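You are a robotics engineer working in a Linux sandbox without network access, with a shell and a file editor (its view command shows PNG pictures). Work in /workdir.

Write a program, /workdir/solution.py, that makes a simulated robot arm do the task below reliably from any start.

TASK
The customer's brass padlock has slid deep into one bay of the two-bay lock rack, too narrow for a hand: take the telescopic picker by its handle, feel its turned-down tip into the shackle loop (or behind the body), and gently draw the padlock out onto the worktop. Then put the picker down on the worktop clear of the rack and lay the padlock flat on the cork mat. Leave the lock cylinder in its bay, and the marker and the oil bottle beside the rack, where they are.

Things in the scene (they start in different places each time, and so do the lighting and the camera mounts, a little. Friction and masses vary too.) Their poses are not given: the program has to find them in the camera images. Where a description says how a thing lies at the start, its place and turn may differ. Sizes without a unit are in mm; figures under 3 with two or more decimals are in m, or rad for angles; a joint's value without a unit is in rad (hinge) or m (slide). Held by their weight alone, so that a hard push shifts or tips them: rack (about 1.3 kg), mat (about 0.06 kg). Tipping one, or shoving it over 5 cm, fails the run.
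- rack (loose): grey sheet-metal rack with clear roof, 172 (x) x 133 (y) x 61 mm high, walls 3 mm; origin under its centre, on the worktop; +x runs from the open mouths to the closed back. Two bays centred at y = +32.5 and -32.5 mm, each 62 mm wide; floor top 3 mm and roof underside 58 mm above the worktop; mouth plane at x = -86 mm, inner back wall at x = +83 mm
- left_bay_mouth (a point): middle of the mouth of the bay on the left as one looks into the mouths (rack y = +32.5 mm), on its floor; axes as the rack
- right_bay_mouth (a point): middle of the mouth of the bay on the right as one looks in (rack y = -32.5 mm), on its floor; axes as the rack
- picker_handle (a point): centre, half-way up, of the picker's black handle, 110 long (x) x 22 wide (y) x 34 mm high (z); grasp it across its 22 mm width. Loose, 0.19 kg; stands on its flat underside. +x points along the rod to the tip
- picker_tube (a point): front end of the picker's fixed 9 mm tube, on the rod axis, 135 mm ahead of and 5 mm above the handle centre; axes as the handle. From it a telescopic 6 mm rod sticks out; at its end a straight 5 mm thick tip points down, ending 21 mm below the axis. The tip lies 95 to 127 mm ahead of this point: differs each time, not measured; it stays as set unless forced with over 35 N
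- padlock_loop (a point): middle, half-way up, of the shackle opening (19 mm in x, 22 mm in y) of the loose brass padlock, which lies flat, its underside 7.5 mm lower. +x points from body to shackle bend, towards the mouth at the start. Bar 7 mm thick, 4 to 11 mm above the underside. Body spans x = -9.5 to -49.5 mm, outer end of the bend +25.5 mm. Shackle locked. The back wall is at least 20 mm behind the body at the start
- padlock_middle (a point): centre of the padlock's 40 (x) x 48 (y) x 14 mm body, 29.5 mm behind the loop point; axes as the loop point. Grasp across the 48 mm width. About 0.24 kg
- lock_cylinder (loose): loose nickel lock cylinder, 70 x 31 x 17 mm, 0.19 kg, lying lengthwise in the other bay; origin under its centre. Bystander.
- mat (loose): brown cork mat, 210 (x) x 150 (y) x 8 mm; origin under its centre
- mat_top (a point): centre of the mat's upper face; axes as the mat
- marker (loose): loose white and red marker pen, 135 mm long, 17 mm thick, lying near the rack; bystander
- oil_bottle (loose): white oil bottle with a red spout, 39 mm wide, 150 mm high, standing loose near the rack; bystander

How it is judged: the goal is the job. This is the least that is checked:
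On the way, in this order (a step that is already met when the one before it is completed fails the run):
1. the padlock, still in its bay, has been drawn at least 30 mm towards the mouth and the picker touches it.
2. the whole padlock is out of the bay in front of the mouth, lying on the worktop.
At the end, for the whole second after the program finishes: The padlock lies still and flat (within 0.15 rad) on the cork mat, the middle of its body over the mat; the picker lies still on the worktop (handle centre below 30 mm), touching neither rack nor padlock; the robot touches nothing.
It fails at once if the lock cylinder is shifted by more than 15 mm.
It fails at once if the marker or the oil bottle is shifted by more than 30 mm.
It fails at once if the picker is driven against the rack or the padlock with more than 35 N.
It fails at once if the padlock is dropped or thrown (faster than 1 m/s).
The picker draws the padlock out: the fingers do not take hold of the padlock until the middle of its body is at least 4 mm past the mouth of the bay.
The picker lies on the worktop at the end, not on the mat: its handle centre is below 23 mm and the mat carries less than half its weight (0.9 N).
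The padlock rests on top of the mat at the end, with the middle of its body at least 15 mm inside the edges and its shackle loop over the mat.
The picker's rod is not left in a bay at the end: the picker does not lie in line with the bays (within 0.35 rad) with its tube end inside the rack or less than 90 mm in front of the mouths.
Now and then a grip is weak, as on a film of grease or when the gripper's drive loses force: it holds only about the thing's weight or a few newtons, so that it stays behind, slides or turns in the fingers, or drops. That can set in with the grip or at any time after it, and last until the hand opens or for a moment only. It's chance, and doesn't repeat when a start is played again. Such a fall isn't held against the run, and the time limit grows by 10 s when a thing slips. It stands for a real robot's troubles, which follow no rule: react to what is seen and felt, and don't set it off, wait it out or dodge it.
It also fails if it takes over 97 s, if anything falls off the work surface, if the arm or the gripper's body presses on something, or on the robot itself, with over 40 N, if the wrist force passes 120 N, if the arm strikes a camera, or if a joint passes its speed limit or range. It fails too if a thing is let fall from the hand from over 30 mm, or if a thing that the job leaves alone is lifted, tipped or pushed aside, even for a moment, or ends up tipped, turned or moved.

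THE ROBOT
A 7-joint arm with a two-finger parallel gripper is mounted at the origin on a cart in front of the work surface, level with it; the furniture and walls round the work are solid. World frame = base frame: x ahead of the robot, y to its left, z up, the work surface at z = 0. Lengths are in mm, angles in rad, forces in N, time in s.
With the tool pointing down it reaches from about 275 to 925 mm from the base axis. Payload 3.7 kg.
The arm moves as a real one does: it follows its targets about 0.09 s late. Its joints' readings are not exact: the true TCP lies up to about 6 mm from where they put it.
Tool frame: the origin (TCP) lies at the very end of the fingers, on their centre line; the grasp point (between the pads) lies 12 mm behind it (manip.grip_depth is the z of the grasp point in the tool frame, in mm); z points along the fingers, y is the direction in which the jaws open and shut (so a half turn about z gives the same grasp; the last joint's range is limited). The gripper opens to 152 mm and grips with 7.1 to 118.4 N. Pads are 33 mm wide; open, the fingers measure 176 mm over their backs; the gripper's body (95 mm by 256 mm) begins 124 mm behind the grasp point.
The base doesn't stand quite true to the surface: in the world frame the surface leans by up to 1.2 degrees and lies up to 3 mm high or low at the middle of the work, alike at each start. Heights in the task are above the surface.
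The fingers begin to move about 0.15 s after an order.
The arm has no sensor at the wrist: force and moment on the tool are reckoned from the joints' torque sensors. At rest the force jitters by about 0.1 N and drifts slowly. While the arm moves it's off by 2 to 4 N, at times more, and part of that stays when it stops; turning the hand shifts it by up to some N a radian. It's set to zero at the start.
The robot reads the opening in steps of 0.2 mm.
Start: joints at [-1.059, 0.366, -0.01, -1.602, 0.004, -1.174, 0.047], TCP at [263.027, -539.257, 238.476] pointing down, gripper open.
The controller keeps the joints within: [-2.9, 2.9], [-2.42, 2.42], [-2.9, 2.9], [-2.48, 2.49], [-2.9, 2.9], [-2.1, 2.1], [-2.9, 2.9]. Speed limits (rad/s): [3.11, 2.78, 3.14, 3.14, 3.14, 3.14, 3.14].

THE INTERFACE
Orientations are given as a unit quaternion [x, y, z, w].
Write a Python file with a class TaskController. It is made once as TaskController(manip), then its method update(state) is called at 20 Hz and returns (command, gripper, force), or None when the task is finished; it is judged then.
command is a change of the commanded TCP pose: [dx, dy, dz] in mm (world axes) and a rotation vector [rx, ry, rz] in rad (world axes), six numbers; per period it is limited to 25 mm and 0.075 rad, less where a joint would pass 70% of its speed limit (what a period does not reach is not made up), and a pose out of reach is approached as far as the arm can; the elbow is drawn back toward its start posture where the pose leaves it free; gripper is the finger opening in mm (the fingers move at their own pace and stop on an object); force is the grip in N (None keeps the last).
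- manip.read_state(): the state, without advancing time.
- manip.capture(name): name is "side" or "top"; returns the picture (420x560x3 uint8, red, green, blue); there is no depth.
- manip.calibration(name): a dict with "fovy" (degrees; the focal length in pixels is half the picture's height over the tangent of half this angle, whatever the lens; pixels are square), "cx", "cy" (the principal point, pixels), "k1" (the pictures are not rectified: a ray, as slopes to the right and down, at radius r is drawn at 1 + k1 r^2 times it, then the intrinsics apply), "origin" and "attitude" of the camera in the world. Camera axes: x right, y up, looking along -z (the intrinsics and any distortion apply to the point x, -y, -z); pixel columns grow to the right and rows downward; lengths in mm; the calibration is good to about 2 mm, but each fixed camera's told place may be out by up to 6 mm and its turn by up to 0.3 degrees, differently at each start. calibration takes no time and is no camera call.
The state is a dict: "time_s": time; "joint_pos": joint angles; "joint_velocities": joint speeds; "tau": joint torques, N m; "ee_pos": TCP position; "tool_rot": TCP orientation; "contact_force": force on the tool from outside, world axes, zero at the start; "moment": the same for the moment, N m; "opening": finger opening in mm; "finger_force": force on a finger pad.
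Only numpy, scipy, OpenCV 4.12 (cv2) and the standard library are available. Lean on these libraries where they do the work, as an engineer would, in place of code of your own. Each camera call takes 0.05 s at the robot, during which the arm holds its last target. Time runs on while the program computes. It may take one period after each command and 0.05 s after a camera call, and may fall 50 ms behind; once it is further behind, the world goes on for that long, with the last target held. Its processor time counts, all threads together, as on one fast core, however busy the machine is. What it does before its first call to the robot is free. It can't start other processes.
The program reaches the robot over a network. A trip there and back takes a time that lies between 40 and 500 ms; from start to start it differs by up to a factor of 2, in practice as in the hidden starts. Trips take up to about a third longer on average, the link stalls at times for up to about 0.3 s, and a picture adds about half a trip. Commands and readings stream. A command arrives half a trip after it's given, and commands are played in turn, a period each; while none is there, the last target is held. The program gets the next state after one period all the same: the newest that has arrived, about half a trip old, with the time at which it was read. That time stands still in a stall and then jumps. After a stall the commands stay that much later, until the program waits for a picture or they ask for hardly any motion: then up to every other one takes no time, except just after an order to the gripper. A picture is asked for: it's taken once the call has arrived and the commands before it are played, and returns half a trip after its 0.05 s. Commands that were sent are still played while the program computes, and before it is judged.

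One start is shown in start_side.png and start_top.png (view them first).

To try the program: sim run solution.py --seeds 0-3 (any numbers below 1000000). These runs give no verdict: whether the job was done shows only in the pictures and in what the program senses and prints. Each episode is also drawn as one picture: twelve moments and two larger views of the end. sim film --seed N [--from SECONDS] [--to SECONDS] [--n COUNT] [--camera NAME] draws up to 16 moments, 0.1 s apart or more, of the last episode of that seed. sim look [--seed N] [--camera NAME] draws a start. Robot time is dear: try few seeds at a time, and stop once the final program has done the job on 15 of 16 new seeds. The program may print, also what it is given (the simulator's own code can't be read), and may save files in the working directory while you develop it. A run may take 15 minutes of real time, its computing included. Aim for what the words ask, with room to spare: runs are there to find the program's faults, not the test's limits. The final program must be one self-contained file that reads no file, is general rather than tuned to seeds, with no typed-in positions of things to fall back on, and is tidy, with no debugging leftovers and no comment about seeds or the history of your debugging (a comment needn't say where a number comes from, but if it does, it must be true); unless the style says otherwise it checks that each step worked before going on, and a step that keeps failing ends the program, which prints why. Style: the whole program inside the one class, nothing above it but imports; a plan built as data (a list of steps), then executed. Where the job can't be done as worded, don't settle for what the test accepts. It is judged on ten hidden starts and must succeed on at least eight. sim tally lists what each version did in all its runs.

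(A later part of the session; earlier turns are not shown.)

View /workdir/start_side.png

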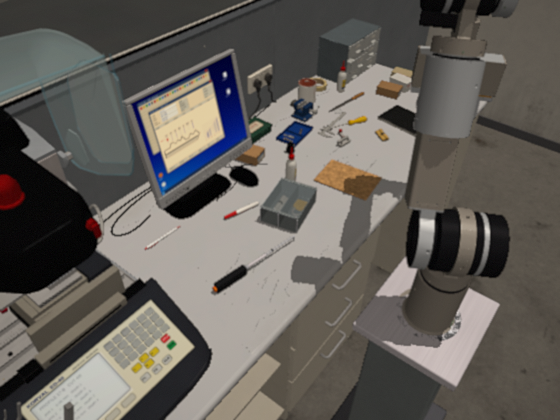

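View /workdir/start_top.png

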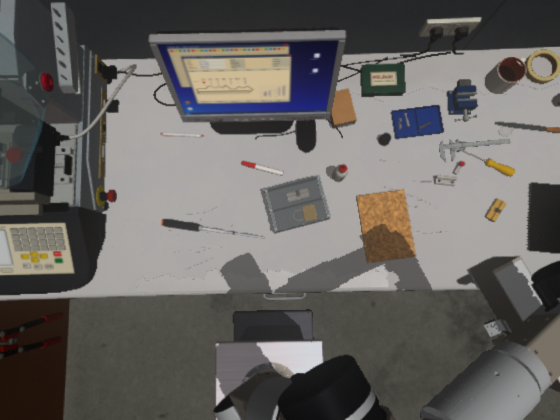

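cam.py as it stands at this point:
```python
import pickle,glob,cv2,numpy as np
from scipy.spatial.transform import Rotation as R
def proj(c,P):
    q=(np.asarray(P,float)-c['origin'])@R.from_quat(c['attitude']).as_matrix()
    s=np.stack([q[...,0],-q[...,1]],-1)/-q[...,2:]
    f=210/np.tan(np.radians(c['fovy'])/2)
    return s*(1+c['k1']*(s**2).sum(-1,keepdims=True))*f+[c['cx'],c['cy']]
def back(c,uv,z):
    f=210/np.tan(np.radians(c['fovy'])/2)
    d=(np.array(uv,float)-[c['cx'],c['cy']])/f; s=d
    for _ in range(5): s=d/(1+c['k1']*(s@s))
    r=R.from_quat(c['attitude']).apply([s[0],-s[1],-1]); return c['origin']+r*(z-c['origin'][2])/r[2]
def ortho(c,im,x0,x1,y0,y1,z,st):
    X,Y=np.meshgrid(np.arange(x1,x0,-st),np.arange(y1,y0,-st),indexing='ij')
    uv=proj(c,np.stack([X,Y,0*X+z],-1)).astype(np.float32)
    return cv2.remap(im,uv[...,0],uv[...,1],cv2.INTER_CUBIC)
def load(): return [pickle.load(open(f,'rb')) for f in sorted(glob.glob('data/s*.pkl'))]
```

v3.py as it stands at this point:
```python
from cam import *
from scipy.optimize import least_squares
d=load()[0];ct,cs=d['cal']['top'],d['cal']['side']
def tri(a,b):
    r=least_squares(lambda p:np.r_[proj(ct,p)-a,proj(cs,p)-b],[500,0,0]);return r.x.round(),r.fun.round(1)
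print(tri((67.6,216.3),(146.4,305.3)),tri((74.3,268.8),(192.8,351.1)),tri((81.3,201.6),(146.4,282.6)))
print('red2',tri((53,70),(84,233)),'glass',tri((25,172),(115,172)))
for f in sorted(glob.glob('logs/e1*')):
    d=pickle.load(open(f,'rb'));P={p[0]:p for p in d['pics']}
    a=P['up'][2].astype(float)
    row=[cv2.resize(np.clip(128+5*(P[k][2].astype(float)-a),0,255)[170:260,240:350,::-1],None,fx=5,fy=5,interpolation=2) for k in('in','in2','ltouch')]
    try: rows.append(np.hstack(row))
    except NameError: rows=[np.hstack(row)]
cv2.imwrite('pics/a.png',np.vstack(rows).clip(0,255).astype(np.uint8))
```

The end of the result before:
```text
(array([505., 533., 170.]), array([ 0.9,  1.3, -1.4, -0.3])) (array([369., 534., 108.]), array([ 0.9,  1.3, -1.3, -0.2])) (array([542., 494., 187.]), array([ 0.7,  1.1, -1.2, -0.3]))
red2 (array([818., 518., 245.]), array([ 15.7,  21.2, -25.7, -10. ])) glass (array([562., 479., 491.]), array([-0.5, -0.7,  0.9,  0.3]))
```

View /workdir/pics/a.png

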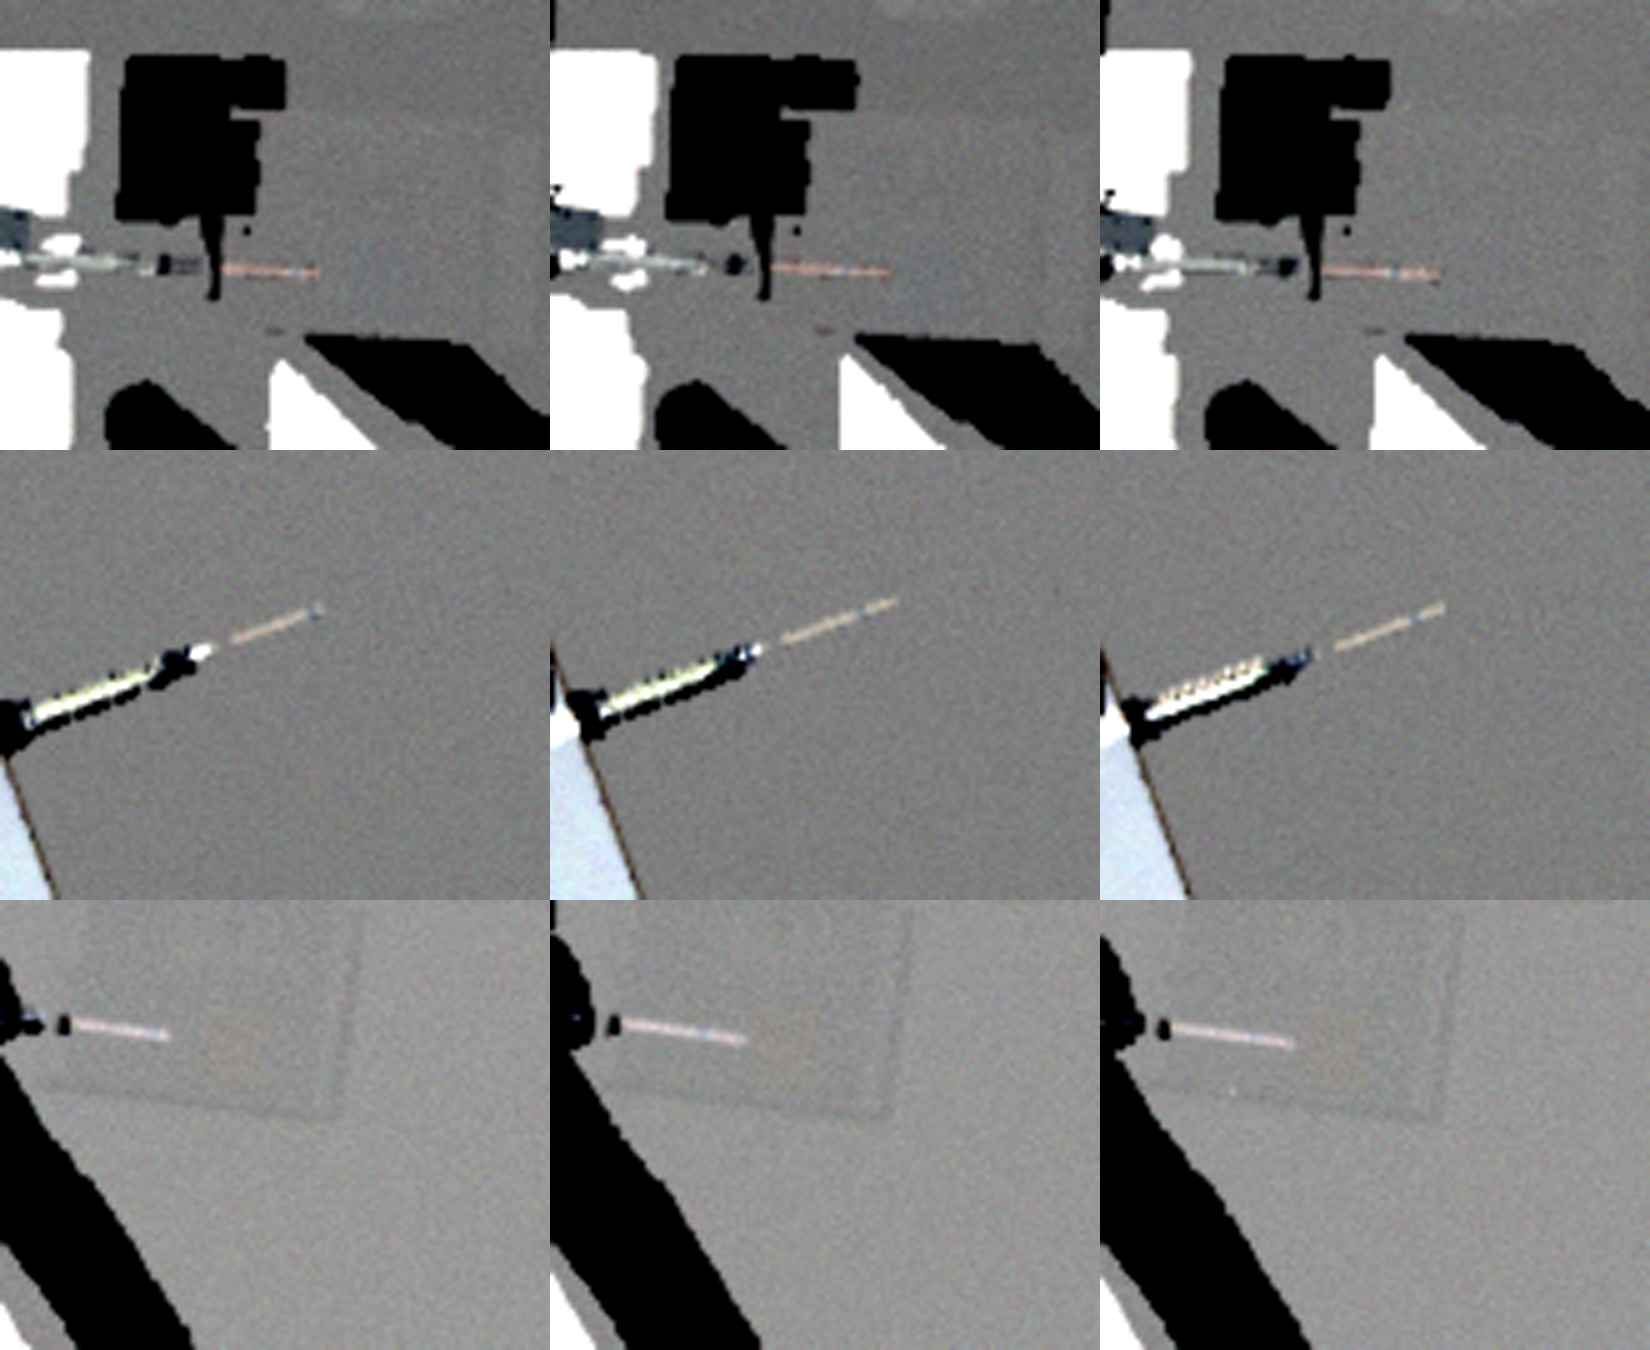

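```bash
cd /workdir; cat > solution.py <<'E'
import cv2
import numpy as np
from scipy import ndimage, optimize
from scipy.spatial.transform import Rotation


class TaskController:
    """Draws the padlock out of its bay with the picker and lays it on the mat.

    Units are mm, rad, N and s. A hand pose is [x, y, z, yaw, pitch], a thing's pose is
    (xy, yaw). Steps and motions are generators that yield one command per period; a step
    returns None if it worked and otherwise says what went wrong.
    """

    PERIOD = 0.05
    ATTEMPTS = 3                        # failures of one step that end the program
    BENCH = (296.0, 790.0, -570.0, 560.0)   # part of the worktop searched: x, then y limits
    LEFT_LIMIT = 495.0                  # the picker is kept short of this y
    CELL = 2.0                          # size of a map cell
    WRIST_RANGE = 2.6                   # share of the last joint's range that is planned with

    RACK_X, RACK_Y, RACK_TOP, BAY_Y, FLOOR = 86.0, 66.5, 61.0, 32.5, 3.0
    LOOP = 29.5                         # padlock: from the body's middle to the loop's
    MAT_TOP = 8.0
    TIP = 246.0                         # picker: from the handle's middle to the tip, on average
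    BUTT = 62.0                         # picker: from the handle's middle to its rear end

    HOLD = 25.0                         # the handle is held this far ahead of its middle
    HOLD_HEIGHT = 5.0                   # of the fingertips over the worktop, at the handle
    NOSE_DOWN = 0.04                    # pitch that makes the tip the picker's lowest point
    CARRY = 17.0                        # height of the tip when the picker is carried
    HOVER = 23.0                        # height of the tip between padlock and roof
    DRAWN = 88.0                        # the tip ends its pull this far in front of the mouth
    TIP_STIFFNESS = 0.3                 # N m of wrist moment per mm that the tip is pressed down

    def __init__(self, manip):
        cv2.setNumThreads(1)
        self.manip = manip
        self.camera = manip.calibration("top")
        self.state = None
        self.pose = None                # commanded hand pose
        self.attitude = None            # commanded hand rotation
        self.opening, self.grip = 60.0, 40.0
        self.rack = self.mat = self.padlock = self.picker = None
        self.clutter = None             # map of the things that stay where they are
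        self.has_picker = False
        self.flip = 0.0                 # picker heading less hand yaw: a multiple of pi
        self.reach = 0.0                # from the hand to the tip
        self.shift = np.zeros(2)        # where the camera sees a point less where the arm puts it
        self.ground = 0.0               # hand height at which the fingertips meet the worktop
        self.tip_ground = 0.0           # tip level on the worktop in front of the mouth
        self.tip_floor = 0.0            # tip level on the bay's floor inside the loop
        self.empty_bay = None           # picture taken before the rod goes in

        def always():
            return True

        def picker_needed():
            return self._in_rack() or not self._picker_clear()

        def picker_held():
            return self.has_picker

        def off_mat():
            return not self._on_mat()

        # Each entry: name, step, when it is needed, and how to back out if it fails.
        # After backing out, the plan starts again with a fresh look at the bench.
        self.plan = [
            ("survey the bench", self._survey, always, self._stand_back),
            ("take the picker", self._take_picker, picker_needed, self._let_go),
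            ("bring the tip to the mouth", self._present_tip, self._in_rack, self._abandon_picker),
            ("feel for the worktop", self._feel_worktop, self._in_rack, self._abandon_picker),
            ("reach into the bay", self._reach_in, self._in_rack, self._abandon_picker),
            ("feel into the loop", self._feel_loop, self._in_rack, self._abandon_picker),
            ("draw the padlock out", self._draw_out, self._in_rack, self._abandon_picker),
            ("put the picker down", self._park_picker, picker_held, self._let_go),
            ("take the padlock", self._take_padlock, off_mat, self._let_go),
            ("lay the padlock on the mat", self._lay_padlock, off_mat, self._let_go),
            ("check the result", self._check_result, always, self._stand_back),
        ]
        self.commands = self._execute()

    def update(self, state):
        self.state = state
        return next(self.commands, None)

    def _execute(self):
        failures = [0] * len(self.plan)
        yield from self._wake()
        index = 0
        while index < len(self.plan):
            name, step, needed, back_out = self.plan[index]
            problem = (yield from step()) if needed() else None
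            if problem is None:
                index += 1
                continue
            failures[index] += 1
            print(f"{self.state['time_s']:.1f} s: could not {name}: {problem}")
            yield from back_out()
            if failures[index] >= self.ATTEMPTS:
                print(f"Stopped: '{name}' failed {self.ATTEMPTS} times, last because {problem}.")
                return
            index = 0
        print(f"{self.state['time_s']:.1f} s: the padlock is on the mat and the picker is down.")

    # ------------------------------------------------------------------ steps

    def _survey(self):
        yield from self._wait(self.PERIOD)
        picture = self._look()
        if self.rack is None:
            self.mat = self._find_mat(picture)
            if self.mat is None:
                return "the mat is not in sight"
            brass = self._find_brass(picture)
            self.rack = None if brass is None else self._find_rack(picture, brass)
            if self.rack is None:
                return "no rack with a padlock in it is in sight"
            self.padlock = (brass, self.rack[1] + np.pi)
        if not self._update_padlock(picture):
            return "the padlock is not in sight"
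        self.picker = self._find_picker(picture)
        if self.picker is None:
            return "the picker is not in sight"
        if self.clutter is None:
            self.clutter = self._map_clutter(picture)

    def _take_picker(self):
        handle, heading = self.picker
        hand = handle + self.HOLD * self._unit(heading)
        self.reach, self.shift = self.TIP - self.HOLD, np.zeros(2)
        start = (hand + self.reach * self._unit(heading), heading)
        goal = self._staging() if self._in_rack() else self._parking(start)
        self.flip = self._route(start, goal, np.pi * np.arange(-2, 3))[2]
        self.opening = 62.0
        yield from self._travel(hand, 16.0, heading - self.flip, 180.0)
        if not (yield from self._find_ground(-16.0, self.HOLD_HEIGHT)):
            return "the fingers did not find the worktop"
        width = yield from self._close(90.0)
        if abs(width - 22.0) > 3.0:
            return f"the fingers closed to {width:.0f} mm, not on the 22 mm handle"
        self.has_picker = True
        self.tip_ground = self.ground + self.HOLD_HEIGHT - 1.0
        yield from self._lift_tip(self.CARRY)
        if self._picker_lost():
            return "the picker stayed behind"

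    def _present_tip(self):
        if not (yield from self._carry_picker(self._staging())):
            return "the picker slipped from the fingers"

    def _feel_worktop(self):
        """Finds the tip's height, and proves that the grip can bear a push on the tip."""
        yield from self._settle()
        start = self._tip()[2]
        level = yield from self._lower_tip(self.tip_ground - 9.0)
        if level is None or level > start - 2.0:
            return "the tip did not meet the worktop where it should; the picker has slipped"
        self.tip_ground = level
        yield from self._move_tip(self._tip()[0], self._tip()[1], level + self.HOVER, 120.0)
        yield from self._settle()
        self.empty_bay = self._look()
        if not self._update_padlock(self.empty_bay):
            return "the padlock is not in sight"

    def _reach_in(self):
        """Puts the tip under the clear roof, where the camera can measure the rod."""
        loop = self._to_local(self.rack, self._loop())
        inside = self._to_world(self.rack, [max(loop[0] - 8.0, 70.0 - self.RACK_X), self._bay()])
        heading = self.rack[1] + self._least_swing(inside)
        level = self.tip_ground + self.HOVER
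        if not (yield from self._move_tip(inside, heading, level, 80.0, self._bump_guard(7.0))):
            return "the picker met something on the way in"
        yield from self._settle()
        if not self._sight_tip():
            return "the rod is not to be seen in the bay"

    def _feel_loop(self):
        heading, hover = self._tip()[1], self.tip_ground + self.HOVER
        for offset in ([1.0, 0.0], [6.0, 0.0], [-5.0, 0.0]):
            aim = self._to_world(self.padlock, np.add([self.LOOP, 0.0], offset))
            yield from self._move_tip(aim, heading, hover, 60.0)
            yield from self._settle()
            level = yield from self._lower_tip(self.tip_ground - 5.0)
            if level is None:
                return "the tip felt nothing; the picker has slipped"
            if level < self.tip_ground + self.FLOOR + 5.5:
                self.tip_floor = level
                return None
            yield from self._move_tip(aim, heading, hover, 60.0)
        return "the tip keeps landing on top of the padlock"

    def _draw_out(self):
        """The tip skims the bay's floor, then drops to the worktop before the padlock tips."""
        tip, heading, _ = self._tip()
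        start, bay = self._to_local(self.rack, tip), self._bay()
        depth = start[0] + self.RACK_X
        end = [-self.RACK_X - self.DRAWN, bay - 10.0 * np.sign(bay)]
        last_heading = self._free_heading(self._to_world(self.rack, end))
        step_down = self.tip_ground + self.FLOOR
        poses = []
        for out in np.linspace(-depth, self.DRAWN, 60):
            share = (out + depth) / (self.DRAWN + depth)
            across = np.interp(out, [min(-depth, -1.0), 0.0, 45.0, self.DRAWN], [start[1], bay, bay, end[1]])
            level = np.interp(out, [min(-depth, -1.0), 0.0, 4.0, 16.0],
                              [self.tip_floor + 0.5, step_down + 0.5, step_down + 0.5, self.tip_ground - 0.3])
            level = level if depth > 0 else min(level, self.tip_floor)
            point = self._to_world(self.rack, [-self.RACK_X - out, across])
            poses.append(self._hand_pose(point, heading + share * (last_heading - heading), level))
        if not (yield from self._follow(poses, 55.0, self._bump_guard(14.0))):
            return "the padlock jammed or the picker slipped"
        yield from self._settle()
        tip, heading, _ = self._tip()
        slack = tip + 6.0 * self._unit(self.rack[1])
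        yield from self._follow([self._hand_pose(slack, heading, self.tip_ground + level)
                                 for level in (2.0, self.HOVER)], 60.0)
        yield from self._settle()
        if not self._update_padlock(self._look()):
            return "the padlock is not in sight"
        if self._in_rack():
            return "the padlock is not clear of the mouth"

    def _park_picker(self):
        before = self.padlock[0]
        if not (yield from self._carry_picker(self._parking(self._tip()[:2]))):
            return "the picker slipped from the fingers"
        yield from self._set_picker_down()
        if not self._update_padlock(self._look()):
            return "the padlock is not in sight"
        if np.linalg.norm(self.padlock[0] - before) > 15.0:
            return "the tip dragged the padlock along"

    def _take_padlock(self):
        hand = self._to_world(self.padlock, [3.0, 0.0]) - self.shift
        bearings = [self._bearing(hand), self._bearing(self.mat[0])]
        yaws = self.padlock[1] + np.pi * np.arange(-4, 5)
        yaw = min(yaws, key=lambda y: abs(y - self.pose[3])
                  + 100.0 * (np.abs(np.subtract(bearings, y)).max() > self.WRIST_RANGE - 0.3))
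        self.opening = 68.0
        near = np.linalg.norm(hand - self.pose[:2]) < 400.0 and self.pose[2] < 100.0
        yield from self._travel(hand, self.ground + 22.0, yaw, 100.0 if near else 180.0)
        if not (yield from self._find_ground(self.ground - 12.0, 1.5)):
            return "the fingers did not find the worktop"
        width = yield from self._close(50.0)
        if abs(width - 48.0) > 3.0:
            return f"the fingers closed to {width:.0f} mm, not on the 48 mm body"
        lifted = yield from self._follow([self.pose + [0, 0, 28.0, 0, 0]], 100.0, self._padlock_lost)
        yield from self._settle()
        if not lifted or self._padlock_lost():
            return "the padlock stayed behind"

    def _lay_padlock(self):
        """Carries it low, round the rack, and lays it down with the jaws along the mat."""
        across = self.mat[1] + np.pi / 2
        yaw = across + np.pi * np.round((self.pose[3] - across) / np.pi)
        if abs(self._bearing(self.mat[0]) - yaw) > self.WRIST_RANGE:
            yaw += np.pi * np.sign(self._bearing(self.mat[0]) - yaw)
        shackle = self._unit(self.padlock[1] + yaw - self.pose[3])
        spot = min((self._to_world(self.mat, [x, 0.0]) for x in (-25.0, 25.0)), key=np.linalg.norm)
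        spot = spot - 10.0 * shackle
        poses = [np.r_[point - self.shift, self.pose[2:]] for point in self._corners()]
        poses.append(np.r_[spot - self.shift, self.pose[2], yaw, 0.0])
        if not (yield from self._follow(poses, 280.0, self._padlock_lost)):
            return "the padlock slipped from the fingers"
        yield from self._settle()
        level = yield from self._lower(lambda: self.state["contact_force"][2], 4.0, self.ground - 6.0)
        if self._padlock_lost():
            return "the padlock slipped from the fingers"
        if level is None:
            return "the mat was not felt"
        self.padlock = (spot, np.arctan2(shackle[1], shackle[0]))
        yield from self._release(68.0)

    def _check_result(self):
        yield from self._stand_back()
        problem = yield from self._survey()
        if problem is not None:
            return problem
        if not self._on_mat():
            return "the padlock is not well on the mat"
        if not self._picker_clear():
            return "the picker is not clear of the rack and the padlock"

    # ------------------------------------------------------------ backing out

    def _abandon_picker(self):
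        """Takes the picker out of the bay and puts it down, for a fresh grip."""
        yield from self._settle()
        if not self._picker_lost():
            yield from self._lift_tip(self.HOVER)
            if not self._picker_lost():
                yield from self._carry_picker(self._parking(self._tip()[:2]))
        yield from self._let_go()

    def _let_go(self):
        yield from self._settle()
        if self.has_picker and not self._picker_lost():
            yield from self._set_picker_down()
        else:
            if not self.has_picker and not self._padlock_lost():
                yield from self._lower(lambda: self.state["contact_force"][2], 4.0, self.ground - 12.0)
            if self.state["opening"] < 15.0:
                yield from self._follow([self.pose + [0, 0, 25.0, 0, 0]], 150.0)
            yield from self._release(68.0)
        yield from self._stand_back()

    def _stand_back(self):
        """Swings the arm off the worktop, to the nearer side, out of the camera's way."""
        bearing = 1.2 if self.pose[1] > 100.0 else -1.2
        yaw = np.clip(self.pose[3], bearing - 2.2, bearing + 2.2)
        yield from self._travel(400.0 * self._unit(bearing), 180.0, yaw, 180.0)

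    # --------------------------------------------------------- picker handling

    def _hand_pose(self, tip, heading, level, pitch=NOSE_DOWN):
        """Hand pose that puts the tip at a point as the camera sees it, and at a level."""
        hand = tip - self.shift - self.reach * self._unit(heading)
        height = level + (self.TIP - self.HOLD) * pitch
        return np.r_[hand, height, heading - self.flip, pitch * np.cos(self.flip)]

    def _tip(self):
        """Commanded point, heading and level of the tip."""
        heading = self.pose[3] + self.flip
        level = self.pose[2] - (self.TIP - self.HOLD) * self.pose[4] * np.cos(self.flip)
        return self.pose[:2] + self.shift + self.reach * self._unit(heading), heading, level

    def _rod_axis(self):
        return Rotation.from_quat(self.state["tool_rot"]).apply([np.cos(self.flip), 0.0, 0.0])

    def _move_tip(self, tip, heading, level, speed, guard=None):
        here, now, height = self._tip()
        heading = now + self._wrap(heading - now)
        poses = [self._hand_pose(here + s * (tip - here), now + s * (heading - now), height + s * (level - height))
                 for s in np.linspace(0.1, 1.0, 10)]
        return (yield from self._follow(poses, speed, guard))

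    def _lift_tip(self, height):
        """Lifts the tip, and draws it straight back if it is in the rack."""
        tip, heading, _ = self._tip()
        level = self.tip_ground + height
        local = self._to_local(self.rack, tip)
        in_bay = (abs(local[0]) < self.RACK_X + 20.0 and abs(local[1]) < self.RACK_Y - 5.0
                  and np.cos(heading - self.rack[1]) > 0.85)
        yield from self._follow([self._hand_pose(tip, heading, level, 0.0 if not in_bay else self.NOSE_DOWN)], 100.0)
        if in_bay:
            outside = self._to_world(self.rack, [-self.RACK_X - 40.0, np.sign(local[1]) * self.BAY_Y])
            yield from self._move_tip(outside, self._free_heading(outside), level, 80.0, self._bump_guard(14.0))

    def _carry_picker(self, goal):
        tip, heading, level = self._tip()
        pitch = self.pose[4] * np.cos(self.flip)
        tips, headings, _ = self._route((tip, heading), goal, [self.flip])
        pitches = np.interp(np.linspace(0.0, 1.0, len(tips)), [0.7, 1.0], [pitch, self.NOSE_DOWN])
        poses = [self._hand_pose(t, h, level, p) for t, h, p in zip(tips, headings, pitches)]
        return (yield from self._follow(poses, 200.0, self._picker_lost))

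    def _set_picker_down(self):
        """Holds the picker parallel to the worktop, lowers it onto it and opens the fingers."""
        tip, heading, _ = self._tip()
        rise = self.ground + self.HOLD_HEIGHT - 1.0 - self.tip_ground
        pitch = np.clip(rise / self.reach, -0.04, 0.04)
        level = self.tip_ground + 9.0
        yield from self._follow([self._hand_pose(tip, heading, level, pitch)], 80.0)
        yield from self._settle()
        yield from self._lower(lambda: self.state["contact_force"][2], 4.0, self.ground - 6.0)
        yield from self._release(62.0)

    def _lower_tip(self, lowest):
        """Lowers the picker until the tip is felt; gives the tip's level then, or None."""
        lever = self.TIP - self.HOLD
        nose_up = np.r_[self._unit(self._tip()[1] - np.pi / 2), 0.0]
        return (yield from self._lower(
            lambda: self.state["moment"] @ nose_up, 0.35, lowest + lever * self.NOSE_DOWN,
            lambda push: self.state["ee_pos"][2] + lever * self._rod_axis()[2] + push / self.TIP_STIFFNESS))

    def _sight_tip(self):
        """Corrects the picker's reach and the camera's offset from the rod as seen in the bay."""
        picture = self._look()
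        axis = self._rod_axis()
        heading = np.arctan2(axis[1], axis[0])
        guess = self.state["ee_pos"][:2] + self.shift + self.reach * self._unit(heading)
        error = self._find_tip(picture, guess, heading)
        if error is None:
            return False
        self.reach += error[0]
        self.shift = self.shift + error[1] * self._unit(heading + np.pi / 2)
        return True

    def _picker_lost(self):
        return abs(self.state["opening"] - 22.0) > 3.0

    def _padlock_lost(self):
        return abs(self.state["opening"] - 48.0) > 3.0

    def _bump_guard(self, limit):
        """Trips on a lost picker, or on a sideways force that lasts three periods."""
        rest, loads = self.state["contact_force"][:2].copy(), [0.0]

        def guard():
            loads.append(np.linalg.norm(self.state["contact_force"][:2] - rest))
            return self._picker_lost() or min(loads[-3:]) > limit

        return guard

    # ----------------------------------------------------------------- layout

    @staticmethod
    def _unit(angle):
        return np.stack([np.cos(angle), np.sin(angle)], -1)

    @staticmethod
    def _wrap(angle):
        return (angle + np.pi) % (2 * np.pi) - np.pi

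    @staticmethod
    def _bearing(point):
        return np.arctan2(point[..., 1], point[..., 0])

    def _axes(self, yaw):
        return self._unit(np.array([yaw, yaw + np.pi / 2]))

    def _to_world(self, pose, local):
        return pose[0] + np.asarray(local) @ self._axes(pose[1])

    def _to_local(self, pose, point):
        return (point - pose[0]) @ self._axes(pose[1]).T

    def _loop(self):
        return self._to_world(self.padlock, [self.LOOP, 0.0])

    def _bay(self):
        return self.BAY_Y * np.sign(self._to_local(self.rack, self.padlock[0])[1])

    def _in_rack(self):
        """Whether the padlock is in its bay, or too near the mouth for the fingers."""
        x, y = self._to_local(self.rack, self.padlock[0])
        return -self.RACK_X - 34.0 < x < self.RACK_X and abs(y) < self.RACK_Y

    def _on_mat(self):
        points = self._to_local(self.mat, np.array([self.padlock[0], self._loop()]))
        return bool((np.abs(points) < [[80.0, 50.0], [97.0, 67.0]]).all())

    def _picker_clear(self):
        line = self._to_world(self.picker, [[x, 0.0] for x in np.linspace(-self.BUTT, self.TIP, 30)])
        from_rack = (np.abs(self._to_local(self.rack, line)) - [self.RACK_X, self.RACK_Y]).max(-1)
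        from_padlock = (np.abs(self._to_local(self.padlock, line) - [17.5, 0.0]) - [37.5, 24.0]).max(-1)
        return min(from_rack.min(), from_padlock.min()) > 20.0

    def _corners(self):
        """Points by which the padlock passes the rack on the robot's side."""
        side = -np.sign(self._to_local(self.rack, np.zeros(2))[1]) * -(self.RACK_Y + 55.0)
        x = self._to_local(self.rack, self.padlock[0])[0]
        stops = [x] if x < self.RACK_X + 30.0 else []
        stops += [self.RACK_X + 55.0] if stops else []
        return [self._to_world(self.rack, [stop, side]) for stop in stops]

    def _cells(self, points):
        """Map row and column of points in the world."""
        return (np.asarray(points) - self.BENCH[::2]) / self.CELL

    def _paint(self, mask, pose, x_range, half_width, value=1):
        corners = self._to_world(pose, [[x_range[0], -half_width], [x_range[1], -half_width],
                                        [x_range[1], half_width], [x_range[0], half_width]])
        cv2.fillConvexPoly(mask, np.round(self._cells(corners)[:, ::-1]).astype(np.int32), value)

    def _map_clutter(self, picture):
        mask = (self._tints(self._overview(picture, 40.0))[1] > 0.3).astype(np.uint8)
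        self._paint(mask, self.picker, (-90.0, self.TIP), 22.0, 0)
        self._paint(mask, self.rack, (-self.RACK_X, self.RACK_X), self.RACK_Y)
        mask[[0, -1]] = 1
        mask[:, int(self._cells([0.0, self.LEFT_LIMIT])[1]):] = 1
        return mask

    def _room(self, tips, headings, lane=False):
        """Least gap between the picker and anything else, for any array of picker poses."""
        mask = self.clutter.copy()
        self._paint(mask, self.padlock, (-20.0, 55.0), 24.0)
        if lane and not self._in_rack():
            for corner in self._corners()[:1]:
                way = corner - self.padlock[0]
                self._paint(mask, (self.padlock[0], self._bearing(way)), (0.0, np.linalg.norm(way)), 25.0)
        gaps = cv2.distanceTransform(1 - mask, cv2.DIST_L2, 5) * self.CELL
        along = np.linspace(-self.reach - self.HOLD - self.BUTT, 0.0, 16)[:, None]
        points = tips[..., None, :] + along * self._unit(headings)[..., None, :]
        return ndimage.map_coordinates(gaps, np.moveaxis(self._cells(points), -1, 0), order=1).min(-1)

    def _towards_robot(self):
        """Sense of the turn about the tip that brings the handle nearer to the robot."""
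        return -np.sign(self._to_local(self.rack, np.zeros(2))[1])

    def _least_swing(self, tip):
        """A far hand is swung in a little, to keep its body off the back of the bench."""
        hand = tip - self.reach * self._unit(self.rack[1])
        return self._towards_robot() * np.interp(hand[0], [620.0, 680.0], [0.0, 0.12])

    def _free_heading(self, tip):
        """Heading nearest the bay's at which the handle has room, with the tip at a point."""
        swings = np.linspace(0.0, 0.7, 15)
        headings = self.rack[1] + self._least_swing(tip) + self._towards_robot() * swings
        room = self._room(tip - 70.0 * self._unit(headings), headings, skip=70.0)
        return self._near_heading(headings[np.argmax(np.minimum(room, 32.0) - swings)])

    def _near_heading(self, heading):
        now = self.pose[3] + self.flip
        return now + self._wrap(heading - now)

    def _staging(self):
        """Tip pose in front of the padlock's bay, short of the shackle if that sticks out."""
        shackle = self._to_local(self.rack, self.padlock[0])[0] - 55.0
        tip = self._to_world(self.rack, [min(-self.RACK_X, shackle) - 42.0, self._bay()])
        return tip, self._free_heading(tip)

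    def _parking(self, start):
        """Nearest tip pose in front of the rack at which the picker is clear of everything."""
        x, y, turn = np.meshgrid(np.arange(50.0, 260.0, 15.0), np.arange(-210.0, 211.0, 15.0),
                                 np.linspace(-0.9, 0.9, 13))
        tips = self._to_world(self.rack, np.c_[-self.RACK_X - x.ravel(), y.ravel()])
        headings = self.rack[1] + turn.ravel()
        hands = tips - self.reach * self._unit(headings)
        cost = (np.linalg.norm(tips - start[0], axis=1) + 150.0 * np.abs(self._wrap(headings - start[1]))
                + 20.0 * (50.0 - self._room(tips, headings, lane=True)).clip(0)
                + 3.0 * (np.linalg.norm(hands, axis=1) - 660.0).clip(0))
        return tips[cost.argmin()], headings[cost.argmin()]

    def _route(self, start, goal, flips):
        """Slides the picker to a roomy spot, turns it there and slides it on to the goal.

        Gives the tip points, the headings, and the one of the flips that suits the wrist.
        """
        half = (self.reach + self.HOLD + self.BUTT) / 2
        first, last = (tip - half * self._unit(heading) for tip, heading in (start, goal))
        share = np.linspace(0.0, 1.0, 31)
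        leave, spin, arrive = (np.interp(share, span, [0.0, 1.0]) for span in ([0, 0.35], [0.2, 0.8], [0.65, 1]))
        grid = np.arange(-150.0, 151.0, 25.0)
        spots = (first + last) / 2 + np.stack(np.meshgrid(grid, grid), -1).reshape(-1, 1, 2)
        middles = first + leave[:, None] * (spots - first) + arrive[:, None] * (last - spots)
        lengths = np.linalg.norm(np.diff(middles, axis=1), axis=2).sum(1)
        short = self._wrap(goal[1] - start[1])
        options = []
        for turn in (short, short - np.copysign(2 * np.pi, short)):
            headings = start[1] + turn * spin
            tips = middles + half * self._unit(headings)
            squeeze = (45.0 - self._room(tips, headings)).clip(0)
            costs = (squeeze ** 2).sum(1) / 5.0 + lengths + 250.0 * abs(turn)
            best = tips[costs.argmin()]
            bearings = self._bearing(best - self.reach * self._unit(headings))
            for flip in flips:
                wrist = np.abs(bearings - headings + flip).max()
                penalty = 1e5 * max(wrist - self.WRIST_RANGE, 0.0) + 10.0 * wrist
                options.append((costs.min() + penalty, best, headings, flip))
        return min(options, key=lambda option: option[0])[1:]

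    # ----------------------------------------------------------------- motion

    def _wake(self):
        """Lets the arm come to rest on its start target, and takes that as the commanded pose."""
        for _ in range(8):
            yield np.zeros(6), self.opening, self.grip
        self.attitude = Rotation.from_quat(self.state["tool_rot"])
        self.pose = np.r_[self.state["ee_pos"], self.attitude.as_euler("xyz")[2], 0.0]

    def _command(self, pose):
        attitude = Rotation.from_euler("xyz", [np.pi, pose[4], pose[3]])
        change = np.r_[pose[:3] - self.pose[:3], (attitude * self.attitude.inv()).as_rotvec()]
        self.pose, self.attitude = np.array(pose), attitude
        return change, self.opening, self.grip

    def _wait(self, seconds):
        for _ in range(round(seconds / self.PERIOD)):
            yield self._command(self.pose)

    def _follow(self, poses, speed, guard=None):
        """Moves smoothly through the poses; gives False if the guard stopped it."""
        path = np.array([self.pose, *poses])
        legs = np.diff(path, axis=0)
        durations = np.max([np.linalg.norm(legs[:, :3], axis=1) / speed,
                            np.abs(legs[:, 3]) / 1.15, np.abs(legs[:, 4]) / 0.25], axis=0)
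        times = np.r_[0.0, np.cumsum(durations + 1e-6)]
        ramp = 3 + int(speed / 70.0)
        kernel = np.convolve(np.ones(ramp) / ramp, [0.5, 0.5])
        ticks = np.arange(1 - ramp, np.ceil(times[-1] / self.PERIOD) + ramp + 1) * self.PERIOD
        samples = [np.convolve(np.interp(ticks, times, axis), kernel, "valid") for axis in path.T]
        for pose in np.transpose(samples):
            if guard is not None and guard():
                return False
            yield self._command(pose)
        return True

    def _settle(self):
        """Waits until the arm has caught up with its commands, or has stopped."""
        began = self.state["time_s"]
        while True:
            yield self._command(self.pose)
            waited = self.state["time_s"] - began
            error = np.linalg.norm(self.state["ee_pos"] - self.pose[:3])
            still = np.abs(self.state["joint_velocities"]).max() < 0.025
            if waited > 1.0 or (waited > 0.2 and error < 2.0 and still):
                return

    def _travel(self, point, height, yaw, cruise):
        """Goes up, round the base at the cruising height, and down at the point."""
        first = np.array([np.linalg.norm(self.pose[:2]), self._bearing(self.pose[:2]),
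                          max(self.pose[2], cruise), self.pose[3]])
        last = np.array([np.linalg.norm(point), self._bearing(point), cruise, yaw])
        poses = [np.r_[radius * self._unit(bearing), z, turn, 0.0]
                 for radius, bearing, z, turn in np.linspace(first, last, 20)]
        yield from self._follow(poses + [np.r_[point, height, yaw, 0.0]], 400.0)
        yield from self._settle()

    def _lower(self, signal, threshold, lowest, level=None):
        """Creeps down until a signal rises, then eases off; gives the level reached, or None.

        The hand only goes on while fresh readings come in.
        """
        history, seen = [], None
        while self.pose[2] > lowest:
            fresh, seen = self.state["time_s"] != seen, self.state["time_s"]
            if fresh:
                history.append(signal())
            push = history[-1] - np.median(history[:-3][-20:] or history[:1])
            if push > threshold:
                found = level(push) if level else self.state["ee_pos"][2]
                yield self._command(np.r_[self.pose[:2], self.state["ee_pos"][2] + 0.8, self.pose[3:]])
                return found
            yield self._command(self.pose - [0.0, 0.0, 0.45 * fresh, 0.0, 0.0])
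        return None

    def _find_ground(self, lowest, height):
        """Touches the worktop with the open fingers and rises to a height above it."""
        level = yield from self._lower(lambda: self.state["contact_force"][2], 5.0, lowest)
        if level is None:
            return False
        self.ground = level
        yield from self._follow([np.r_[self.pose[:2], level + height, self.pose[3:]]], 40.0)
        yield from self._settle()
        return True

    def _close(self, force):
        """Closes the fingers and gives the opening at which they stop."""
        self.opening, self.grip = 0.0, force
        began, widths = self.state["time_s"], {}
        while self.state["time_s"] - began < 2.0:
            yield self._command(self.pose)
            widths[self.state["time_s"]] = self.state["opening"]
            recent = list(widths.values())[-4:]
            if len(recent) == 4 and np.ptp(recent) < 0.5 and recent[0] < 55.0:
                break
        return self.state["opening"]

    def _release(self, opening):
        self.opening, self.grip, self.has_picker = opening, 40.0, False
        began = self.state["time_s"]
        yield from self._wait(0.2)
        while self.state["opening"] < opening - 4.0 and self.state["time_s"] - began < 1.5:
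            yield self._command(self.pose)

    # ----------------------------------------------------------------- vision

    def _look(self):
        """Picture from above, scaled so that the worktop is neutral and of brightness 1."""
        picture = self.manip.capture("top").astype(np.float32)
        self.state = self.manip.read_state()
        sample = self._overview(picture, 0.0, 10.0).reshape(-1, 3)
        rank = np.argsort(sample.sum(1))
        return picture / np.median(sample[rank[len(rank) // 2:]], axis=0).astype(np.float32)

    def _patch(self, picture, pose, xs, ys, z):
        """Resamples the picture on a level grid at a height, with rows along the pose's x."""
        flat = self._to_world(pose, np.stack(np.meshgrid(xs, ys, indexing="ij"), -1))
        rays = np.dstack([flat, np.full(flat.shape[:2], z)]) - self.camera["origin"]
        local = rays @ Rotation.from_quat(self.camera["attitude"]).as_matrix()
        slope = local[..., :2] * [1.0, -1.0] / -local[..., 2:]
        focal = picture.shape[0] / 2 / np.tan(np.radians(self.camera["fovy"]) / 2)
        bend = 1.0 + self.camera["k1"] * (slope ** 2).sum(-1, keepdims=True)
        pixels = slope * bend * focal + [self.camera["cx"], self.camera["cy"]]
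        return cv2.remap(picture, pixels.astype(np.float32), None, cv2.INTER_LINEAR,
                         borderMode=cv2.BORDER_REPLICATE)

    def _overview(self, picture, z, cell=CELL):
        x0, x1, y0, y1 = self.BENCH
        return self._patch(picture, (np.zeros(2), 0.0), np.arange(x0, x1, cell), np.arange(y0, y1, cell), z)

    @staticmethod
    def _tints(patch):
        """Brightness, and red and green over blue, which shadows hardly change."""
        red, green, blue = cv2.split(patch)
        grey = (red + green + blue) / 3
        return grey, (red - blue) / (grey + 0.1), (green - blue) / (grey + 0.1)

    def _rectangles(self, mask, length, width, tolerance):
        """Size error and pose of each blob in a map that is about the given size."""
        mask = cv2.morphologyEx(mask.astype(np.uint8), cv2.MORPH_OPEN, np.ones((3, 3), np.uint8))
        for contour in cv2.findContours(mask, cv2.RETR_LIST, cv2.CHAIN_APPROX_SIMPLE)[0]:
            points = contour[:, 0, ::-1] * self.CELL + self.BENCH[::2]
            centre, (a, b), angle = cv2.minAreaRect(points.astype(np.float32))
            error = abs(max(a, b) + self.CELL - length) + abs(min(a, b) + self.CELL - width)
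            if error < tolerance:
                yield error, (np.array(centre), np.radians(angle + 90.0 * (b > a)))

    def _find_mat(self, picture):
        warm = self._tints(self._overview(picture, self.MAT_TOP))[1]
        found = [item for least in (0.25, 0.4) for item in self._rectangles(warm > least, 210.0, 150.0, 40.0)]
        return min(found, key=lambda item: item[0])[1] if found else None

    def _find_picker(self, picture):
        """The dark handle with an orange cap at one end; the rod leaves by the other."""
        grey = self._tints(self._overview(picture, 28.0))[0]
        found = []
        for darkest in np.arange(0.14, 0.7, 0.06):
            for error, (centre, yaw) in self._rectangles(grey < darkest, 109.0, 23.0, 24.0):
                for heading in (yaw, yaw + np.pi):
                    cap = self._patch(picture, (centre, heading), np.arange(-66.0, -49.0, 2.0),
                                      np.arange(-6.0, 7.0, 2.0), 24.0)
                    red, yellow = (tint.mean() for tint in self._tints(cap)[1:])
                    if red > 0.12 and yellow > 0.1 * red:
                        found.append((error, (centre, self._wrap(heading))))
        return min(found, key=lambda item: item[0])[1] if found else None

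    def _brassiness(self, patch):
        _, warm, yellow = self._tints(patch)
        return np.minimum(yellow / 0.22, (yellow - 0.5 * warm) / 0.03).clip(0.0, 1.0)

    def _find_brass(self, picture):
        """Middle of the largest patch of brass; the mat is searched only if there is none elsewhere."""
        brass = self._brassiness(self._overview(picture, 15.0))
        mat = np.zeros(brass.shape, np.uint8)
        self._paint(mat, self.mat, (-112.0, 112.0), 82.0)
        for area in (1 - mat, mat):
            cover = cv2.GaussianBlur(cv2.blur(brass * area, (21, 21)), (0, 0), 2.0)
            if cover.max() > 0.4:
                return np.array(np.unravel_index(cover.argmax(), cover.shape)) * self.CELL + self.BENCH[::2]
        return None

    def _update_padlock(self, picture):
        """Fits the padlock's outline; its yaw is sought near the last known one, and square to that."""
        near = self._find_brass(picture)
        if near is None:
            return False
        grid = np.arange(-60.0, 61.0, self.CELL)
        points = np.stack(np.meshgrid(grid, grid, indexing="ij"), -1).reshape(-1, 2)
        patch = self._patch(picture, (near, 0.0), grid, grid, 15.0)
        x, y = self._to_local(self.rack, near + points).T
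        if np.abs(self._to_local(self.rack, near)).max() < 60.0:
            seen, yaws = self._tints(patch)[2].ravel(), [0.0]
        else:
            seen, yaws = self._brassiness(patch).ravel(), [0.0, np.pi / 4, -np.pi / 4, np.pi / 2]
        under_rim = (np.abs(x + self.RACK_X - 5.0) < 11.0) & (np.abs(y) < self.RACK_Y)
        keep = ~under_rim & (np.linalg.norm(points, axis=1) < 60.0)
        points, seen = points[keep], seen[keep]

        def misfit(guess):
            u, v = self._to_local((guess[:2], guess[2]), points).T
            a, b = np.abs(u) - 16.0, np.abs(v) - 20.0
            edge = np.hypot(a.clip(0), b.clip(0)) + np.maximum(a, b).clip(max=0) - 4.0
            body = 1.0 / (1.0 + np.exp(edge / 1.2))
            bar = np.hypot((u - 37.0).clip(0), v) - 14.5
            model = np.c_[np.ones_like(u), body, np.exp(-bar ** 2 / 14.0) * (u > 0) * (1.0 - body)]
            return model @ np.linalg.solve(model.T @ model, model.T @ seen) - seen

        fits = [optimize.least_squares(misfit, [0.0, 0.0, self.padlock[1] + yaw], x_scale=[1.0, 1.0, 0.03],
                                       max_nfev=10, ftol=1e-3) for yaw in yaws]
        best = min(fits, key=lambda fit: fit.cost).x
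        turn = self._wrap(2 * (best[2] - self.padlock[1])) / 2
        self.padlock = (near + best[:2], self.padlock[1] + turn)
        return True

    def _find_rack(self, picture, padlock):
        """Matches the rack's outline, bright rims and dark divider round the padlock."""
        grid = np.arange(-170.0, 171.0, self.CELL)
        grey, warm, _ = self._tints(self._patch(picture, (padlock, 0.0), grid, grid, self.RACK_TOP))
        layers = (6.0 * warm.clip(-0.08, 0.0), np.log(grey.clip(0.2, 1.0)))
        u, v = np.meshgrid(np.arange(-100.0, 101.0, self.CELL), np.arange(-84.0, 85.0, self.CELL), indexing="ij")
        origin = self.camera["origin"]
        parallax = (origin[:2] - padlock) * self.RACK_TOP / origin[2] / 2
        pivot = (len(grid) // 2,) * 2

        def edge(distance):
            return distance * np.exp(-distance ** 2 / 18.0)

        def match(yaw):
            lean = self._axes(yaw) @ parallax
            ends = np.abs(u - lean[0]) - self.RACK_X - abs(lean[0])
            sides = np.abs(v - lean[1]) - self.RACK_Y - abs(lean[1])
            middle = ((v - lean[1]) / 3.0) ** 2
            rims = edge(np.abs(u) - 77.0) * (np.abs(v) < 60.0)
            walls = (edge(sides) + 1.5 * (middle - 1.0) * np.exp(-middle / 2)) * (np.abs(u) < 72.0)
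            turn = cv2.getRotationMatrix2D(pivot, -np.degrees(yaw), 1.0)
            score = sum(cv2.matchTemplate(cv2.warpAffine(layer, turn, layer.shape, borderMode=cv2.BORDER_REPLICATE),
                                          template.astype(np.float32), cv2.TM_CCORR)
                        for layer, template in zip(layers, (edge(np.maximum(ends, sides)), rims + walls)))
            peak = np.array(np.unravel_index(score.argmax(), score.shape))
            return score.max(), yaw, peak * self.CELL + grid[0] - [u.min(), v.min()]

        coarse = max(map(match, np.arange(0.0, np.pi, 0.07)), key=lambda item: item[0])[1]
        score, yaw, offset = max(map(match, coarse + np.arange(-0.05, 0.051, 0.01)), key=lambda item: item[0])
        if score < 200.0 or abs(abs(offset[1]) - self.BAY_Y) > 12.0:
            return None
        # The padlock lies deep, so the closed back is the end nearer to it.
        return self._to_world((padlock, yaw), offset), self._wrap(yaw + np.pi * (offset[0] > 0))

    def _find_tip(self, picture, guess, heading):
        """Offset of the tip from a guess, along and across the rod, or None.

        A thin bar of one colour is fitted to what has changed since the bay was empty.
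        """
        depth = self._to_local(self.rack, guess)[0] + self.RACK_X
        us, vs = np.arange(max(18.0 - depth, -60.0), 45.0, 1.5), np.arange(-30.0, 30.1, 1.5)
        now, before = (self._patch(image, (guess, heading), us, vs, self.HOVER + 21.0)
                       for image in (picture, self.empty_bay))
        before = before * np.median(now / before.clip(0.05), axis=(0, 1))
        change = now - before
        change = (change - ndimage.median_filter(change, (1, 17, 1))).clip(-0.15, 0.15)
        ends, lines = np.arange(-34.0, 34.1, 0.5), np.arange(-20.0, 20.1, 0.5)
        along = 1.0 / (1.0 + np.exp((us - ends[:, None] - 2.5) / 1.2))
        across = 0.85 * np.exp(-(vs - lines[:, None]) ** 2 / 16.0)

        def total(image, power):
            return along ** power @ image.transpose(2, 0, 1) @ across.T ** power

        colour = total(change, 1) + total(before, 2)
        explained = (colour ** 2 / total(np.ones_like(change), 2)
                     - 2 * total(change * before, 1) - total(before ** 2, 2)).sum(0)
        end, line = np.unravel_index(explained.argmax(), explained.shape)
        nearby = np.abs(vs - lines[line]) < 9.0
        if explained.max() < 0.3 * (change[:, nearby] ** 2).sum() or end in (0, len(ends) - 1):
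            return None
        return np.array([ends[end], lines[line]])
E
python3 - <<'E'
s=open('/workdir/solution.py').read()
s=s.replace('''    def _room(self, tips, headings, lane=False):
        """Least gap between the picker and anything else, for any array of picker poses."""''','''    def _room(self, tips, headings, lane=False, skip=0.0):
        """Least gap between the picker and anything else, for any array of picker poses.

        It can count the padlock's lane to the mat as taken, and skip the front of the rod.
        """''')
s=s.replace("- self.BUTT, 0.0, 16)","- self.BUTT, -skip, 16)")
s=s.replace("self._room(tip - 70.0 * self._unit(headings), headings, skip=70.0)","self._room(tip, headings, skip=100.0)")
s=s.replace("side = -np.sign(self._to_local(self.rack, np.zeros(2))[1]) * -(self.RACK_Y + 55.0)","side = -self._towards_robot() * (self.RACK_Y + 55.0)")
open('/workdir/solution.py','w').write(s)
E
cat > tail.py <<'E'

import pickle, time
_Base = TaskController
class TaskController(_Base):
    def __init__(s, m):
        s.log=[]; s.pics=[]; s.tag=''
        cap=m.capture
        class M:
            def __getattr__(_,k): return getattr(m,k)
            def capture(_,n):
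                p=cap(n); s.pics.append((s.tag,s.state['time_s'],p)); return p
        super().__init__(M())
        def wrap(name,f):
            def g():
                s.tag=name; t=s.state['time_s']
                r=yield from f()
                print('%5.1f +%4.1f %-28s gnd %.1f tipg %.1f tipf %.1f reach %.1f shift %s pad %s'%(s.state['time_s'],s.state['time_s']-t,name,s.ground,s.tip_ground,s.tip_floor,s.reach,s.shift.round(1),None if s.padlock is None else (s._to_local(s.rack,s.padlock[0]).round(1).tolist(),round(float(s._wrap(s.padlock[1]-s.rack[1]-np.pi)),2))))
                return r
            return g
        s.plan=[(n,wrap(n,f),c,wrap('back:'+b.__name__,b)) for n,f,c,b in s.plan]
    def update(s, st):
        try: r=super().update(st)
        except Exception:
            import traceback; traceback.print_exc(); print(traceback.format_exc()); r=None
        s.log.append(dict(st,q=None if s.pose is None else s.pose.copy(),tag=s.tag,flip=s.flip))
        if r is None or (st['time_s']>90 and len(s.log)%20==0):
            n='/workdir/logs/r_%d.pkl'%int(s.camera['origin'][0]*100)
            pickle.dump(dict(log=s.log,pics=s.pics,cal=s.camera,rack=s.rack,mat=s.mat,picker=s.picker),open(n,'wb'))
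            if r is None: print(n,'max j7 %.2f'%max(abs(l['joint_pos'][6]) for l in s.log))
        return r
E
cat > off.py <<'E'
from cam import *
import solution,time
np.set_printoptions(precision=2,suppress=True,linewidth=200)
class M:
    def __init__(s,cal,im): s.cal=cal; s.im=im
    def calibration(s,n): return s.cal
    def capture(s,n): return s.im
    def read_state(s): return {}
def mk(cal,im):
    m=M(cal,im); c=solution.TaskController(m); c.pose=np.array([263,-539,238,-1.117,0.]); c.attitude=R.identity(); return c,m
def run(g):
    try:
        while 1: next(g)
    except StopIteration as e: return e.value
def starts():
    D=load(); cal=dict(D[0]['cal']['top']); cal['origin']=np.mean([d['cal']['top']['origin'] for d in D],0); cal['attitude']=R.from_quat([d['cal']['top']['attitude'] for d in D]).mean().as_quat()
    return [('d%d'%i,d['cal']['top'],d['top'][0]) for i,d in enumerate(D)]+[(f[6:9],cal,cv2.imread(f)[...,::-1]) for f in sorted(glob.glob('looks/*'))]
if __name__=='__main__':
    T=[]
    for n,cal,im in starts():
        c,m=mk(cal,im); t=time.time(); p=run(c._survey())
        if p: print(n,p); continue
        t1=time.time(); c.reach=221; h=c.picker[1]; st=(c.picker[0]+246*c._unit(h),h); g=c._staging()
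        tips,hs,flip=c._route(st,g,np.pi*np.arange(-2,3)); t2=time.time(); room=c._room(tips,hs)
        pl=c._to_local(c.rack,c.padlock[0]); bay=c._bay()
        end=c._to_world(c.rack,[-174,bay*.7]); eh=c._free_heading(end)
        c.padlock=(c._to_world(c.rack,[-137,bay*.9]),c.padlock[1]); pk=c._parking((end,eh)); t3=time.time(); tp,hp,_=c._route((end,eh),pk,[0.])
        print(n,'t %.2f %.2f %.2f'%(t1-t,t2-t1,t3-t2),pl,'turn %.2f room0 %.0f min %.0f'%(hs[-1]-hs[0],room[0],room.min()),'swing %.2f %.2f'%(c._wrap(g[1]-c.rack[1]),c._wrap(eh-c.rack[1])),'park',c._to_local(c.rack,pk[0]),'%.2f room %.0f'%(c._wrap(pk[1]-c.rack[1]),c._room(pk[0][None],np.array([pk[1]]),True)[0]))
        o=cv2.cvtColor(255-c.clutter*160,cv2.COLOR_GRAY2BGR); P=lambda p:tuple(c._cells(p)[::-1].round().astype(int).tolist())
        for a,b in list(zip(tips,hs))[::2]: cv2.line(o,P(a),P(a-308*c._unit(b)),(255,150,0))
        for (a,b),col in((st,(0,0,0)),(g,(0,0,255)),((end,eh),(255,0,255)),(pk,(0,160,0))): cv2.line(o,P(a),P(a-308*c._unit(b)),col,3)
        cv2.polylines(o,[np.array([P(x) for x in [c.padlock[0]]+c._corners()+[c.mat[0]]])],False,(0,140,255),2)
        o=cv2.resize(o[::-1,::-1][:,:470],None,fx=.7,fy=.7,interpolation=cv2.INTER_AREA); cv2.putText(o,n,(30,14),0,.5,(0,0,0)); T.append(o)
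    T+=[T[0]*0]*(60-len(T)); cv2.imwrite('pics/a.png',np.vstack([np.hstack(T[i:i+6]) for i in range(0,60,6)]))
    for f in sorted(glob.glob('logs/e1*')):
        d=pickle.load(open(f,'rb'));P={p[0]:p for p in d['pics']}
        c,m=mk(d['cal']['top'],d['pics'][0][2]); run(c._survey()); m.im=P['up'][2]; c.empty_bay=c._look()
        for k in('in','in2','ltouch'):
            m.im=P[k][2]; g=P[k][1][:2]+231*c._unit(c.rack[1]); print(k,c._find_tip(c._look(),g,c.rack[1]),end=' ')
        m.im=P['pull'][2]; print(c._update_padlock(c._look()),c._to_local(c.rack,c.padlock[0]),c._wrap(c.padlock[1]-c.rack[1]-np.pi))
E
python3 off.py
```

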